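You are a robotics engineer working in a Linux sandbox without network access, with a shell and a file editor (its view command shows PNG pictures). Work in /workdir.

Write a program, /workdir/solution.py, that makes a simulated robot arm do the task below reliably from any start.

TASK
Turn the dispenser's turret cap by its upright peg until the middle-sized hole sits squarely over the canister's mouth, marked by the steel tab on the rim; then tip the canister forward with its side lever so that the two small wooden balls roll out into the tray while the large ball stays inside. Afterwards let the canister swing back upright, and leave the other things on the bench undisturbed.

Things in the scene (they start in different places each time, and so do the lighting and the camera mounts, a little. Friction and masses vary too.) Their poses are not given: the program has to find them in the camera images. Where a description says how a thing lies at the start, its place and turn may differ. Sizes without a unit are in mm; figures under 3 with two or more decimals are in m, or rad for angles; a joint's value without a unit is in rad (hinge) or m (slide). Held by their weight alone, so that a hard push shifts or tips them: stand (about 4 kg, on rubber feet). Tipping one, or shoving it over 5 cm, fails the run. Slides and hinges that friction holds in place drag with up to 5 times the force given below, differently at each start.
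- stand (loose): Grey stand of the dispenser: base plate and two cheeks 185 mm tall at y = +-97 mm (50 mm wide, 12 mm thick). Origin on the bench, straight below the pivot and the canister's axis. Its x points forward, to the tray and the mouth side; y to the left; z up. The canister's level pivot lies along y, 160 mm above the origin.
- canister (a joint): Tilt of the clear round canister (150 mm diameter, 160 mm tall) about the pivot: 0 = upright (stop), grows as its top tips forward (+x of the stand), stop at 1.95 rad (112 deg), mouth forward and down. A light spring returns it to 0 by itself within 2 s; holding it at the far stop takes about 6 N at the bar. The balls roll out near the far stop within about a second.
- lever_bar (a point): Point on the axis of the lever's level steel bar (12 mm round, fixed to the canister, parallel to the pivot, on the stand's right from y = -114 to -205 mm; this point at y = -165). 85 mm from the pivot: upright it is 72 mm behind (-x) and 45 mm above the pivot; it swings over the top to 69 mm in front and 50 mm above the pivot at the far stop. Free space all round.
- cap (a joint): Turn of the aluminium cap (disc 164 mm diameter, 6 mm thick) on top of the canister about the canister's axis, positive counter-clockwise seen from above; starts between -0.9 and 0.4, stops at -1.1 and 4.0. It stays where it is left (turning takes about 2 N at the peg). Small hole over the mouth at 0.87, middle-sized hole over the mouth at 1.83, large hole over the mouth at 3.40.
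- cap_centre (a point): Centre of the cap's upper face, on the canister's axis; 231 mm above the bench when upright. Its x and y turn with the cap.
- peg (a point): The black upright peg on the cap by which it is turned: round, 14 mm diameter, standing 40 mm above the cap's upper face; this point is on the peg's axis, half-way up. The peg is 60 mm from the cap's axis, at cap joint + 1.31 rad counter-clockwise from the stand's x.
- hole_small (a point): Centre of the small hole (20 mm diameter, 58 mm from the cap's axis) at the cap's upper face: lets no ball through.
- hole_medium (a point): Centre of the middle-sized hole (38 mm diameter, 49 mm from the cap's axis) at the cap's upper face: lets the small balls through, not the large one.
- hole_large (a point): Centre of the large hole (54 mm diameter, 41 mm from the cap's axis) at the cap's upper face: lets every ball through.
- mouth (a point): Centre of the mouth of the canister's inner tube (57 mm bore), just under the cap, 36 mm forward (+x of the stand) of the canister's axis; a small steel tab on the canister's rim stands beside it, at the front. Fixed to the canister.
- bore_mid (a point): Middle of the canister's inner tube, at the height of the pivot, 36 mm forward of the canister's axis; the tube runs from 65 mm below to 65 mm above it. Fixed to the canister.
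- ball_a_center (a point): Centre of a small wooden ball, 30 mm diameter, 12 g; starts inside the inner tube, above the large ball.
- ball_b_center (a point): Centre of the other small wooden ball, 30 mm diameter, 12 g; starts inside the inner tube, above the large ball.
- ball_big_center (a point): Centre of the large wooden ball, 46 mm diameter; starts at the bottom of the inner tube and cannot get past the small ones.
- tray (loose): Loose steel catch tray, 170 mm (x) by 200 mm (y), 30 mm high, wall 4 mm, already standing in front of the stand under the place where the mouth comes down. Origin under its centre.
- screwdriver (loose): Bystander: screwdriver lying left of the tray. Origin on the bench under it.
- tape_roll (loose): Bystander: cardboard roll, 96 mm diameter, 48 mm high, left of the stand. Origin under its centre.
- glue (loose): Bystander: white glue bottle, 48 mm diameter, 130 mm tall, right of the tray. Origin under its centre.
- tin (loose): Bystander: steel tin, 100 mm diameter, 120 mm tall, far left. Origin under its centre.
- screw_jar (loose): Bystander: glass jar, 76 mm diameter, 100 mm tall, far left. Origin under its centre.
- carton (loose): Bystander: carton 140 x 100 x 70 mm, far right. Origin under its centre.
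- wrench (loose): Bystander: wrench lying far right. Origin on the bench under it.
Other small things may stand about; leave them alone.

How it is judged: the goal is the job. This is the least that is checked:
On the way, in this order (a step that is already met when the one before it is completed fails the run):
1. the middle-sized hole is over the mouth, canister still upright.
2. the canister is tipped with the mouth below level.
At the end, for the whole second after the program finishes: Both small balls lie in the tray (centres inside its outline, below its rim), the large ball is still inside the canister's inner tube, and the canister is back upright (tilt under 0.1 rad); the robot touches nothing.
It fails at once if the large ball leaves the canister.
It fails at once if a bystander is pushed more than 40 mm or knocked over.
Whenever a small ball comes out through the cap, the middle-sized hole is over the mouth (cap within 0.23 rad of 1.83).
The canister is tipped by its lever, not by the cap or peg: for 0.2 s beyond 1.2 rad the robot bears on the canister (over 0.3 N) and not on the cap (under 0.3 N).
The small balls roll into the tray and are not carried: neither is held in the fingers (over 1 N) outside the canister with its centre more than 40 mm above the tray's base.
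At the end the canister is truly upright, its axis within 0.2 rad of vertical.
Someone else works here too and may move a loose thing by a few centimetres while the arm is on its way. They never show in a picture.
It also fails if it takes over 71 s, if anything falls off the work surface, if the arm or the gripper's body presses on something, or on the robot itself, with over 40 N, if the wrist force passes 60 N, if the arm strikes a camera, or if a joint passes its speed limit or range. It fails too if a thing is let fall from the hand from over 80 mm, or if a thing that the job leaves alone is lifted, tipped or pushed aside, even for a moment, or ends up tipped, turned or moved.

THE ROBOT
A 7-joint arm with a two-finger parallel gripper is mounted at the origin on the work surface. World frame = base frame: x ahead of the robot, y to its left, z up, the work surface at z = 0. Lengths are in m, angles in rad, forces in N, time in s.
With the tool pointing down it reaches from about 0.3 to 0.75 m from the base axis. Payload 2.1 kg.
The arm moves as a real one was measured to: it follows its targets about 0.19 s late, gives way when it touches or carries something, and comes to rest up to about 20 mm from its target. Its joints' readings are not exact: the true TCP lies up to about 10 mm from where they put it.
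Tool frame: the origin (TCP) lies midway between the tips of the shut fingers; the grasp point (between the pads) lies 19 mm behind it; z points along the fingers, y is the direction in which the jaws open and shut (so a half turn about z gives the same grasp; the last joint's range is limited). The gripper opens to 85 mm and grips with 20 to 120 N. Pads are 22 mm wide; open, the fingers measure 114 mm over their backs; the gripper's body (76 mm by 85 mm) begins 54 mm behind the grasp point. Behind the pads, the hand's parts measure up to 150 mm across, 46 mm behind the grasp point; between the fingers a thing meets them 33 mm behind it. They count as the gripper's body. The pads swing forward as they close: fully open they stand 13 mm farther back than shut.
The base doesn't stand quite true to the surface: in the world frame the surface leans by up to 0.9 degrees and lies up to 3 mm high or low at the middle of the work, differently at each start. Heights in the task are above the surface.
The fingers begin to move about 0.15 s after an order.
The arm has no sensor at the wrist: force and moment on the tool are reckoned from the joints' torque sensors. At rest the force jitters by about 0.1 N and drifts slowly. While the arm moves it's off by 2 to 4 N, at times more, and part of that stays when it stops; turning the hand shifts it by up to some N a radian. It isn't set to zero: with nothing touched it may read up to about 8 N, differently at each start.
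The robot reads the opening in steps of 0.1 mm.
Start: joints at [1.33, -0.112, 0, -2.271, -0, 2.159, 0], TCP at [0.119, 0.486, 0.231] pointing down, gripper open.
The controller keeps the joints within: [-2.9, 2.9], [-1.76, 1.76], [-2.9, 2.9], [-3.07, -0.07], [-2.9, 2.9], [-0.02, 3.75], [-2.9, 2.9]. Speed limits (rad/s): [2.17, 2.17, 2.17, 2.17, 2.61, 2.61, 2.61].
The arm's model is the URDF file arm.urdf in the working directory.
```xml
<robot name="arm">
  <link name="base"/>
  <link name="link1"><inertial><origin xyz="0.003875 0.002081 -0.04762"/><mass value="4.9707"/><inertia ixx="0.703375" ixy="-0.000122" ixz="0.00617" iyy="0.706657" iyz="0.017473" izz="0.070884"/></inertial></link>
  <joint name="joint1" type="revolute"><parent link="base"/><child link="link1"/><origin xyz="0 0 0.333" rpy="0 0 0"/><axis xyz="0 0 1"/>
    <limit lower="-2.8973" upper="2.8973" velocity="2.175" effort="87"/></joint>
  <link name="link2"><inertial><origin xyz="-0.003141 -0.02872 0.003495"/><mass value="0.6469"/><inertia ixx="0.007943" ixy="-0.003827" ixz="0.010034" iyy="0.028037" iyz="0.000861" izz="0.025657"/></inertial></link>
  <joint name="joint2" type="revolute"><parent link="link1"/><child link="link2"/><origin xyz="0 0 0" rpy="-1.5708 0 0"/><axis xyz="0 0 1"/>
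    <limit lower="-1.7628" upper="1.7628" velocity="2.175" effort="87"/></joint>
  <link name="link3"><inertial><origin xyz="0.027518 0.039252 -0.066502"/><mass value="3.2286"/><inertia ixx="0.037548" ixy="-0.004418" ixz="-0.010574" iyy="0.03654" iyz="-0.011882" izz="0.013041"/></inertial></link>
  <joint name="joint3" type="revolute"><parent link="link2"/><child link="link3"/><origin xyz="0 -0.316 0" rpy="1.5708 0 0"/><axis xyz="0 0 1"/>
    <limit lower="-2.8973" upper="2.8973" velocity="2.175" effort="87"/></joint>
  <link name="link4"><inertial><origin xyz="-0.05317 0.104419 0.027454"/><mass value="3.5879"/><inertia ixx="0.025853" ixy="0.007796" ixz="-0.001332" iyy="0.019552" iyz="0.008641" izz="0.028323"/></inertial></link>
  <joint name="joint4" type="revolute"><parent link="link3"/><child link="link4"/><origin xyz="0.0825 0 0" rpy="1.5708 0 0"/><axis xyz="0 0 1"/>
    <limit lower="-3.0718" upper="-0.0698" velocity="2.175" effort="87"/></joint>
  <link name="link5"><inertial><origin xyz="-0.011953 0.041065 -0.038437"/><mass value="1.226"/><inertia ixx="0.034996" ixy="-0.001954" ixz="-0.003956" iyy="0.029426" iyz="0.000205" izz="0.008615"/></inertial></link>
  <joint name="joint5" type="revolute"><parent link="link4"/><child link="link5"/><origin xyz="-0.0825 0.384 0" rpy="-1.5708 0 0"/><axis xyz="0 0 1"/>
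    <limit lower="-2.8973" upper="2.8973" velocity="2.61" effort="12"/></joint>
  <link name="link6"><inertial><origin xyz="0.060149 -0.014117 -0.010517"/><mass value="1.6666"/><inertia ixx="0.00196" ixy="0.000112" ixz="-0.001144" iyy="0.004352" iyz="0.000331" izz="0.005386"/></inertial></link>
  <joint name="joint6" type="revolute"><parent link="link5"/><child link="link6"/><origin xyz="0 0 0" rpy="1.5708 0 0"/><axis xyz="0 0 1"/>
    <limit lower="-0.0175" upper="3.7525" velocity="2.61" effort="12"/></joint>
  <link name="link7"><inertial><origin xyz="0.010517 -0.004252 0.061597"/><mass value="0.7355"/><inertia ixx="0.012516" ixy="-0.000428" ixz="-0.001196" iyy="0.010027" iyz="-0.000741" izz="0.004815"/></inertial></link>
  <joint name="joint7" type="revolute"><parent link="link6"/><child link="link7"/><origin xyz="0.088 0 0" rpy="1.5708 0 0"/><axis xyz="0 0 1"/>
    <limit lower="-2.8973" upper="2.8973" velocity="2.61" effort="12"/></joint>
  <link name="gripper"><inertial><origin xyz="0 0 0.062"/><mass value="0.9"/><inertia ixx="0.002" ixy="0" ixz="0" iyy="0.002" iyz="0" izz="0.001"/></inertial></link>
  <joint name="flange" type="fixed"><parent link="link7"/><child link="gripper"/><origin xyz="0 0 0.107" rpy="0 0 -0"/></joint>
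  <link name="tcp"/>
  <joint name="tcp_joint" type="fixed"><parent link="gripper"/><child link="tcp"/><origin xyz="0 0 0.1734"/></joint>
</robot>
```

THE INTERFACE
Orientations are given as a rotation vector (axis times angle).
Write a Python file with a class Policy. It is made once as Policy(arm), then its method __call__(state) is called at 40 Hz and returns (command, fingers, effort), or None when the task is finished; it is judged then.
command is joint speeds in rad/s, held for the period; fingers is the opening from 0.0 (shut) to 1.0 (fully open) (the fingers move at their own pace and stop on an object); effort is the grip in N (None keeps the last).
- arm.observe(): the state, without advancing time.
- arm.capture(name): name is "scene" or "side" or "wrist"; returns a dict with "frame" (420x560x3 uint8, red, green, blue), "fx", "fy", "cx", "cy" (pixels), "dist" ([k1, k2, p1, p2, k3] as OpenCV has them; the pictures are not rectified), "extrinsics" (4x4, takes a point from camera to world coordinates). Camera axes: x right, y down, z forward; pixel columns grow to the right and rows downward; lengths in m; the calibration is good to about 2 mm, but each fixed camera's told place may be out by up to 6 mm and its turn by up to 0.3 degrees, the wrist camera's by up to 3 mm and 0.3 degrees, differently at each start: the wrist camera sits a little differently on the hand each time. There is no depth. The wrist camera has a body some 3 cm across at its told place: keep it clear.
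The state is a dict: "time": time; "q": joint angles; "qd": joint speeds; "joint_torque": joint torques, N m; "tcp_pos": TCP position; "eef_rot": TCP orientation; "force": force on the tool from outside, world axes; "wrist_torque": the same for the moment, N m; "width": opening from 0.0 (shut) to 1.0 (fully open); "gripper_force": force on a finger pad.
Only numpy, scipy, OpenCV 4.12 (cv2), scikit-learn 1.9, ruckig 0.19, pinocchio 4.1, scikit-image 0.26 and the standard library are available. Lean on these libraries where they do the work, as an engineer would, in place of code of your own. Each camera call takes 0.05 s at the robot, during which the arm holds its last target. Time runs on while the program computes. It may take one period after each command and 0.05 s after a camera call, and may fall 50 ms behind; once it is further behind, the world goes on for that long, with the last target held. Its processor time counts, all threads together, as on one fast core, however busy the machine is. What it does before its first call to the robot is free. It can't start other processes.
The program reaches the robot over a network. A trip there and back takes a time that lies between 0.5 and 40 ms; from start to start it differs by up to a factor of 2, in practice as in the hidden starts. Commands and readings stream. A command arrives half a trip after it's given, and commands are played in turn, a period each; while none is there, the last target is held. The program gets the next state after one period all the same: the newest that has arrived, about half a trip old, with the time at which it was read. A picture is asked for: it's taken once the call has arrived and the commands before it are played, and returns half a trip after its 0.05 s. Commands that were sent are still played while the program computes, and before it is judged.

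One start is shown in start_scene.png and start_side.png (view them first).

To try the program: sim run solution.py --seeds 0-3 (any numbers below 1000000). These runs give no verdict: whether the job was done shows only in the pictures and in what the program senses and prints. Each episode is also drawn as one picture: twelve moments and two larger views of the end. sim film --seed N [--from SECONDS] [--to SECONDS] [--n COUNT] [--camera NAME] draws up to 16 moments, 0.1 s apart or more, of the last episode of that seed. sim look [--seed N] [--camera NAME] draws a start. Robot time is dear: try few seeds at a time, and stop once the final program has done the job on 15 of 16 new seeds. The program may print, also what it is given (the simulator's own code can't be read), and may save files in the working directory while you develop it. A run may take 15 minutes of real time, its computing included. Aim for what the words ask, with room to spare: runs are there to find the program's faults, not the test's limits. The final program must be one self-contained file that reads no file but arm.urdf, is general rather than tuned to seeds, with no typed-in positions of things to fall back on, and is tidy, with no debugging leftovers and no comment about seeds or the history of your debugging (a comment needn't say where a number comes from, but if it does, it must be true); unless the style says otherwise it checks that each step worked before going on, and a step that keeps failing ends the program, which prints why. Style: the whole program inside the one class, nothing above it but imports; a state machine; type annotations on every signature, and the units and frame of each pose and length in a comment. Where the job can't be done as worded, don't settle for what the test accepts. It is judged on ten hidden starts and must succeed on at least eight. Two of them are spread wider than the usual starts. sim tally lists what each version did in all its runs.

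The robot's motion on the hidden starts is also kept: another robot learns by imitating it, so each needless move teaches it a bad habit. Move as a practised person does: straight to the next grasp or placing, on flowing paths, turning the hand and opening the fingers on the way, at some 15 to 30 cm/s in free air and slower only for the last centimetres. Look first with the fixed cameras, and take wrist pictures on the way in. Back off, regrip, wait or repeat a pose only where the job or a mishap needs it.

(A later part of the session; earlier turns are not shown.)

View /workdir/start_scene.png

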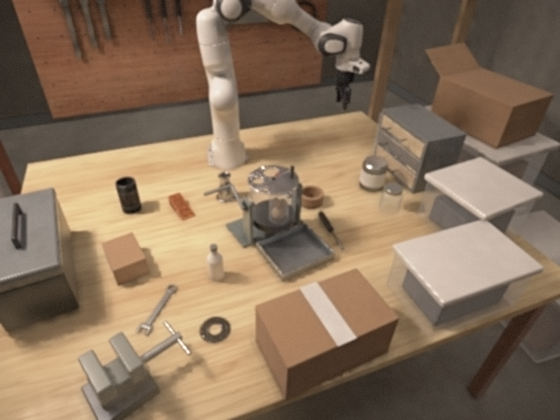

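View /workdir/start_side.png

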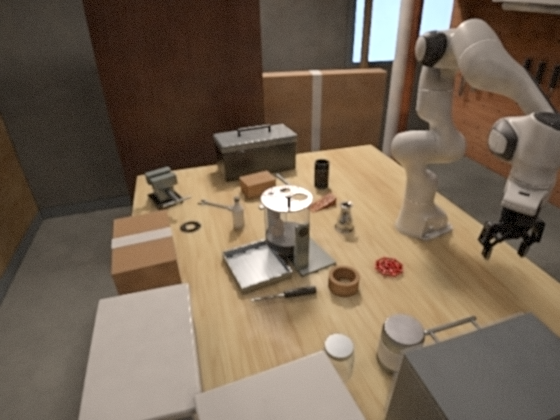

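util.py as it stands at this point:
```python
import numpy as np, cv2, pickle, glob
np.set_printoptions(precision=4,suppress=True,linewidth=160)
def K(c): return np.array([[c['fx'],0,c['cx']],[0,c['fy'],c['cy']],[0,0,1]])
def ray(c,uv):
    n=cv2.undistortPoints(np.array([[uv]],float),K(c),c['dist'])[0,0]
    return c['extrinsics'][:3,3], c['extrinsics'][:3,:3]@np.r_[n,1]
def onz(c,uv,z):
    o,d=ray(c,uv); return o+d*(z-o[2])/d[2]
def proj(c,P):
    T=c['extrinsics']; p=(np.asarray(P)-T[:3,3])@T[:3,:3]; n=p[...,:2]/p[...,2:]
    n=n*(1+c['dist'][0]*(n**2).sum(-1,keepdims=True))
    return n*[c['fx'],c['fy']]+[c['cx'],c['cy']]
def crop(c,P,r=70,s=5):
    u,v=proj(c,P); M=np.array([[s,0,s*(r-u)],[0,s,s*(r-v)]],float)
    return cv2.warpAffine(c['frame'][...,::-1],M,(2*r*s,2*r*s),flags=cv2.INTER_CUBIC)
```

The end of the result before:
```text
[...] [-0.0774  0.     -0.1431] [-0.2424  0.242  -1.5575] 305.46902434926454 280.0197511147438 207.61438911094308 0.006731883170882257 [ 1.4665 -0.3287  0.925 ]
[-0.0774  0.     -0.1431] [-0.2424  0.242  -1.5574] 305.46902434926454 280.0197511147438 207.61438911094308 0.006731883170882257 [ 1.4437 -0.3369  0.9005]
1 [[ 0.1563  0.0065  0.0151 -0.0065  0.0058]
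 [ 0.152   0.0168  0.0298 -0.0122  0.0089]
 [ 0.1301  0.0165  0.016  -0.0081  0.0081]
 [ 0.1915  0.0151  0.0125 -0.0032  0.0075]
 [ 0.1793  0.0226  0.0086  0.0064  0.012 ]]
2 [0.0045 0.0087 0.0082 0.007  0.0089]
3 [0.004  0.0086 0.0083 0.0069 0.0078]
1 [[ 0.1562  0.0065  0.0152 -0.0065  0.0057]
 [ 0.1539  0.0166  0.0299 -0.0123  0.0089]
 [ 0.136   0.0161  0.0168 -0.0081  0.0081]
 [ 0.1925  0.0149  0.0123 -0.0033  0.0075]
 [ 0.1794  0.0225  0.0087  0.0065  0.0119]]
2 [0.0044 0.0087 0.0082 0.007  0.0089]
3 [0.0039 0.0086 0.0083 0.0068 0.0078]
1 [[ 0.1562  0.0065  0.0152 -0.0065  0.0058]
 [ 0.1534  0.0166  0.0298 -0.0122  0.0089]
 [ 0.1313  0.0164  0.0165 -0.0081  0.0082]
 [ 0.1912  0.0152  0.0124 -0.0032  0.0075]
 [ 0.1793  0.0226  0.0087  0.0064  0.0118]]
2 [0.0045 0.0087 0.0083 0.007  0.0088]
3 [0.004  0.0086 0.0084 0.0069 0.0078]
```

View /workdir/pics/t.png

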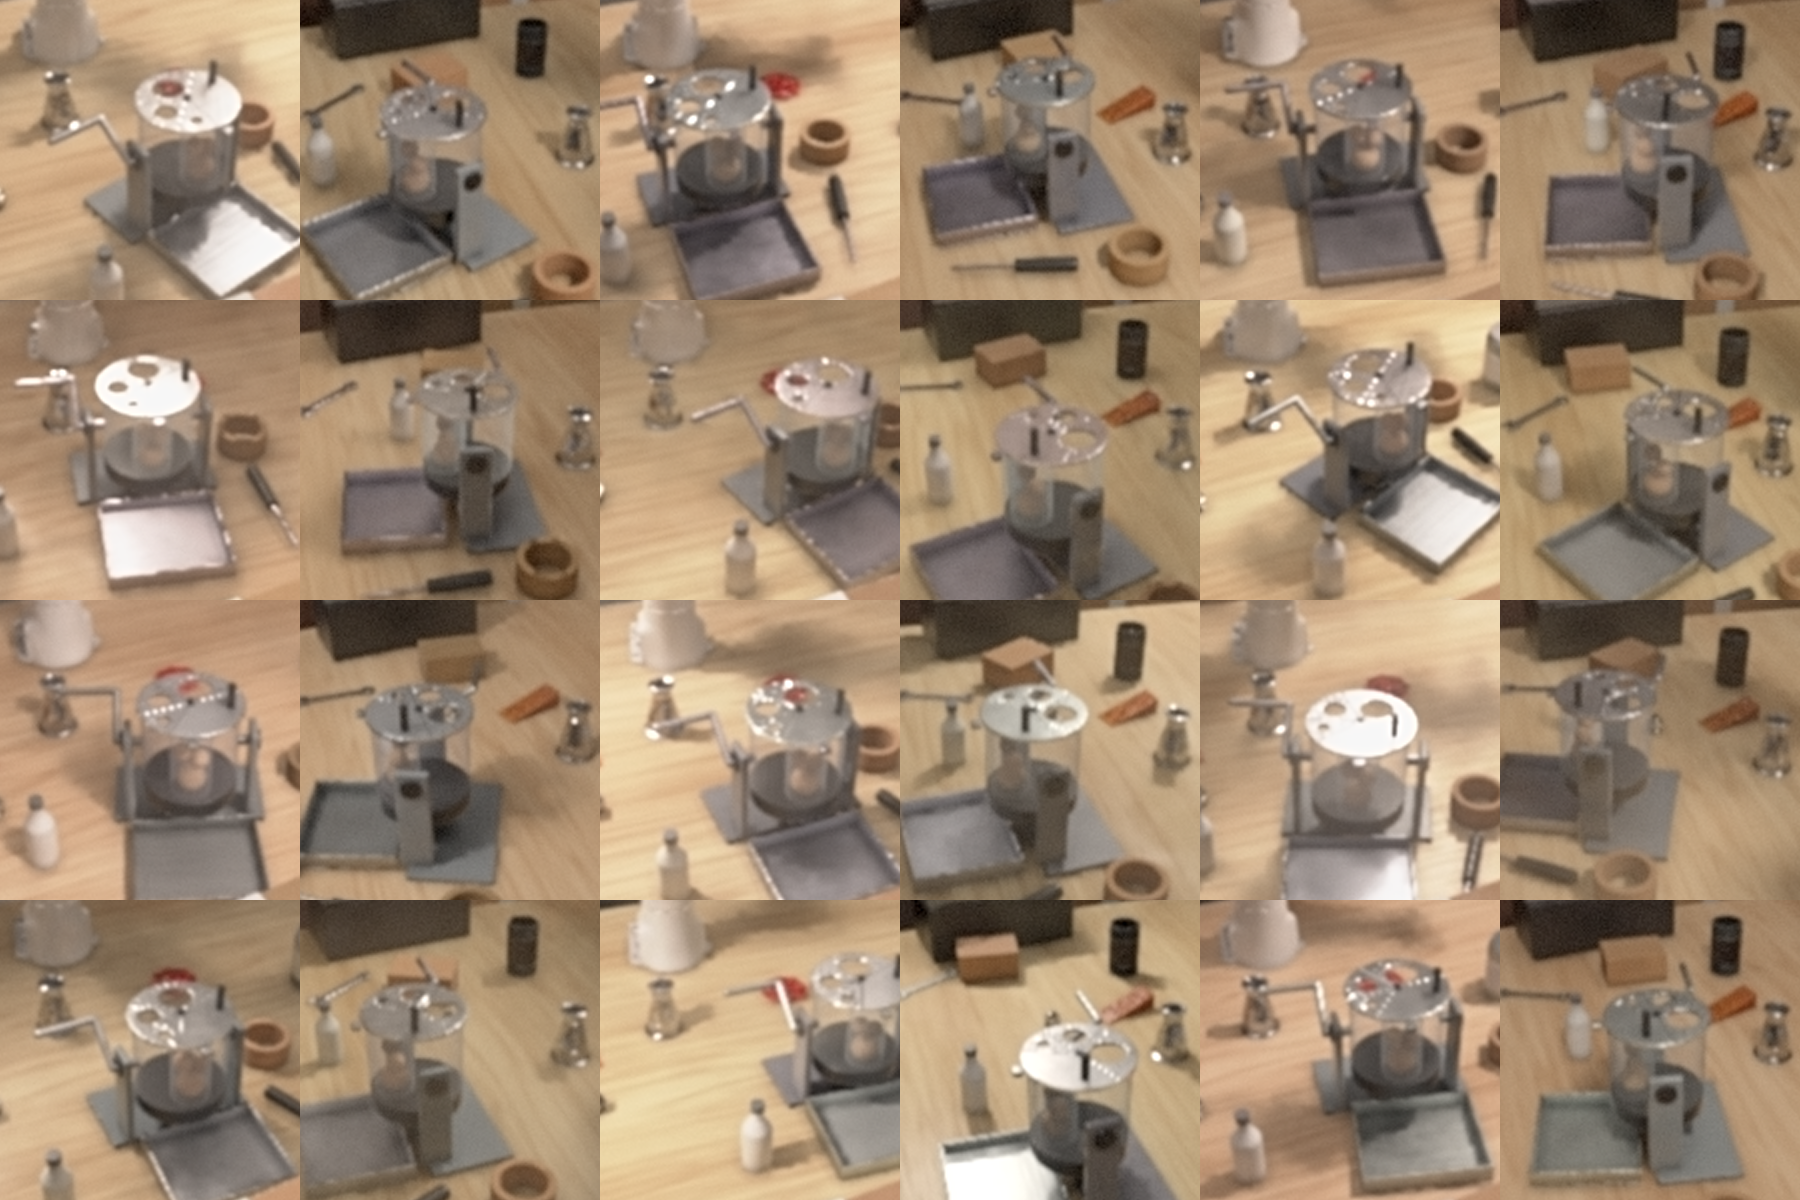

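```bash
cd /workdir; cat > meas.py <<'E'
from util import *
log,pics=pickle.load(open(sorted(glob.glob('data/p1*'))[0],'rb'))
w=[p['wrist'] for p in pics if 'wrist' in p]
def tri(obs):
    A=np.zeros((3,3));b=np.zeros(3)
    for i,uv in obs:
        o,d=ray(w[i],uv); d/=np.linalg.norm(d); M=np.eye(3)-np.outer(d,d); A+=M;b+=M@o
    return np.linalg.solve(A,b)
C=tri([(1,(109.5,257)),(3,(303,231)),(5,(305,215)),(6,(323,236))]); print('screw',C)
a=tri([(1,(106,118)),(3,(192,147)),(5,(176,130)),(6,(222,78)),(7,(322,113))]);b=tri([(1,(255,143)),(3,(334,80)),(5,(338,45)),(6,(400,104))]);print(a,b)
y=(b-a)/np.linalg.norm(b-a); yaw=np.arctan2(-y[0],y[1]); print(yaw)
R=np.array([[np.cos(yaw),-np.sin(yaw),0],[np.sin(yaw),np.cos(yaw),0],[0,0,1]]); O=C*[1,1,0]
for n,p in dict(a=a,b=b,knee=tri([(3,(171,205)),(5,(136,184)),(6,(192,117)),(7,(298,141))]),end=tri([(3,(92,240)),(5,(41,233)),(6,(62,99)),(7,(279,14))])).items(): print(n,(p-O)@R)
# rectified top views
ims=[]
for i,z in ((9,0.012),(7,0.012),(7,.03),(1,0.012)):
    g=np.mgrid[-.2:.25:.00075,-.225:.225:.00075].transpose(1,2,0); P=np.dstack([g,np.full(g.shape[:2],z)])@R.T+O
    uv=proj(w[i],P).astype('f4'); im=cv2.remap(w[i]['frame'][...,::-1].copy(),uv[...,0],uv[...,1],cv2.INTER_CUBIC)
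    for k in np.arange(-.2,.25,.05): cv2.line(im,(0,int((k+.2)/.00075)),(600,int((k+.2)/.00075)),(0,255*(abs(k)<.01),255),1); cv2.line(im,(int((k+.225)/.00075),0),(int((k+.225)/.00075),600),(0,255*(abs(k)<.01),255),1)
    ims.append(im[:600,:600])
cv2.imwrite('pics/t.png',np.vstack([np.hstack(ims[:2]),np.hstack(ims[2:])]))
cv2.imwrite('pics/t2.png',cv2.resize(w[5]['frame'][...,::-1],None,fx=3,fy=3,interpolation=cv2.INTER_CUBIC))
E
python meas.py
```

View /workdir/pics/t.png

View /workdir/pics/t2.png

```text
screw [0.491  0.0705 0.2395]
[ 0.3924 -0.0706  0.0146] [0.3559 0.1734 0.0004]
0.14844568665095287
a [-0.1183 -0.125   0.0146]
b [-0.1183  0.1218  0.0004]
knee [-0.0739 -0.1115  0.2176]
end [-0.0737 -0.2025  0.2212]
Traceback (most recent call last):
  File "/workdir/meas.py", line 19, in <module>
    for k in np.arange(-.2,.25,.05): cv2.line(im,(0,int((k+.2)/.00075)),(600,int((k+.2)/.00075)),(0,255*(abs(k)<.01),255),1); cv2.line(im,(int((k+.225)/.00075),0),(int((k+.225)/.00075),600),(0,255*(abs(k)<.01),255),1)
                                     ~~~~~~~~^^^^^^^^^^^^^^^^^^^^^^^^^^^^^^^^^^^^^^^^^^^^^^^^^^^^^^^^^^^^^^^^^^^^^^^^^^^^^^^
cv2.error: OpenCV(4.12.0) :-1: error: (-5:Bad argument) in function 'line'
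> Overload resolution failed:
>  - Scalar value for argument 'color' is not numeric
>  - Scalar value for argument 'color' is not numeric
```

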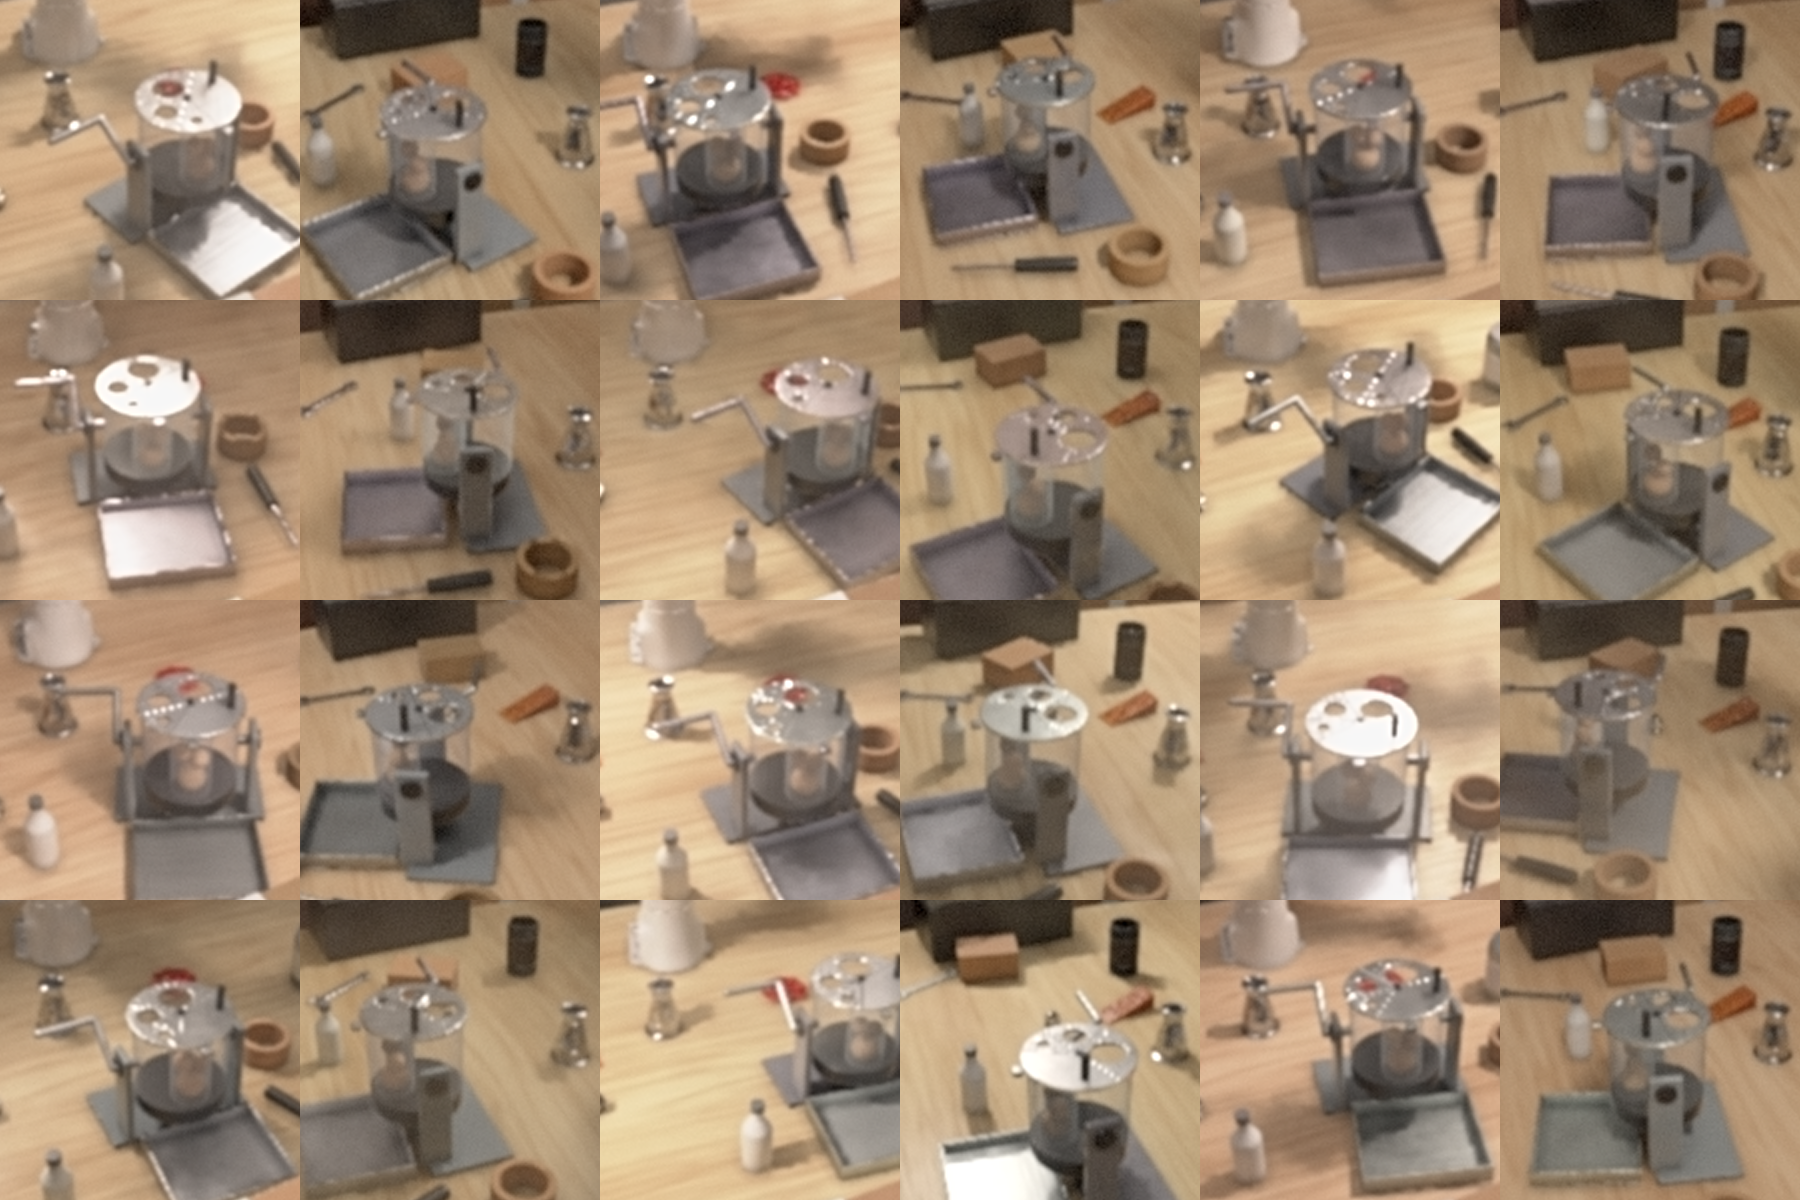

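```text
The path /workdir/pics/t2.png does not exist. Please provide a valid path.
```

```bash
cd /workdir; sed -i 's/255\*(abs(k)<.01)/int(255*(abs(k)<.01))/g' meas.py; python meas.py >/dev/null; cat > ident.py <<'E'
from util import *
import pinocchio as pin
from scipy.optimize import least_squares
m=pin.buildModelFromUrdf('arm.urdf'); d=m.createData(); fid=m.getFrameId('gripper')
log,pics=pickle.load(open(sorted(glob.glob('data/p1*'))[0],'rb'))
t=np.array([s['time'] for s,q in log]); q=np.array([s['q'] for s,_ in log]); qd=np.array([s['qd'] for s,_ in log]); u=np.array([q for s,q in log]); tau=np.array([s['joint_torque'] for s,_ in log])
print(t[:5],np.unique(np.round(np.diff(t),3)))
def sim(p,dt=.005):
    Kq=np.exp(p[:7]);Dq=np.exp(p[7:14]);F=np.exp(p[14:21]);b=p[21:28];kx=np.exp(p[28:32]);dl=p[32];arm=np.exp(p[33])
    Kx=np.repeat(kx[:2],3);Dx=np.repeat(kx[2:],3)
    ts=np.arange(0,t[-1]+dt,dt); tk=np.c_[t,t+.0249].ravel(); uk=np.stack([np.vstack([u[:1],u[:-1]]),u],1).reshape(-1,7)
    o=np.argsort(tk); U=np.array([np.interp(ts-dl,tk[o],uk[o,j]) for j in range(7)]).T
    x=q[0].copy();v=np.zeros(7);X=[]
    for k in range(len(ts)):
        X.append(x.copy())
        if k%4==0:
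            M=pin.crba(m,d,x)+arm*np.eye(7); J=pin.computeFrameJacobian(m,d,x,fid,pin.LOCAL_WORLD_ALIGNED)
            Kk=np.diag(Kq)+J.T@(Kx[:,None]*J); D=np.diag(Dq)+J.T@(Dx[:,None]*J)
        v=np.linalg.solve(M+dt*(D+np.diag(F/np.sqrt(v*v+.002**2))),M@v+dt*(Kk@(U[k]-x)+b)); x=x+dt*v
    X=np.array(X); return np.array([np.interp(t,ts,X[:,j]) for j in range(7)]).T
p0=np.r_[np.log([100,80,80,60,35,25,10]),np.log([15,12,12,9,5,4,2]),np.log([.8,1.2,.8,.8,.4,.4,.2]),np.zeros(7),np.log([100,3,10,.5]),.02,np.log(.15)]
r=least_squares(lambda p:np.r_[(sim(p)-q).ravel(),.002*(p-p0)],p0,max_nfev=25,diff_step=None)
p=r.x; print(np.exp(p[:21]).reshape(3,7),p[21:28],np.exp(p[28:32]),p[32],np.exp(p[33]),np.std(sim(p)-q,0)); np.save('data/armp.npy',p)
E
time python ident.py
```

View /workdir/pics/t.png

View /workdir/pics/t2.png

```text
[0.    0.125 0.15  0.175 0.2  ] [0.025 0.075 0.083 0.125]
[[25.4831 13.8584 47.4288 20.5078 36.9899 19.7504  6.5758]
 [ 3.0979  4.9679  1.6867  2.6613  5.058   1.5163  0.6184]
 [ 0.5812  0.6866  0.7067  0.9013  1.3689  0.6968  0.3391]] [-0.0302  0.8536 -0.2762 -0.2978  0.0165  0.0511 -0.0582] [411.8136  11.5187  40.008    1.5452] 0.06170615770887764 0.01755627705903829 [0.0011 0.0013 0.0005 0.001  0.0001 0.0014 0.0018]

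real	0m55.975s
user	0m55.455s
sys	0m0.522s
```

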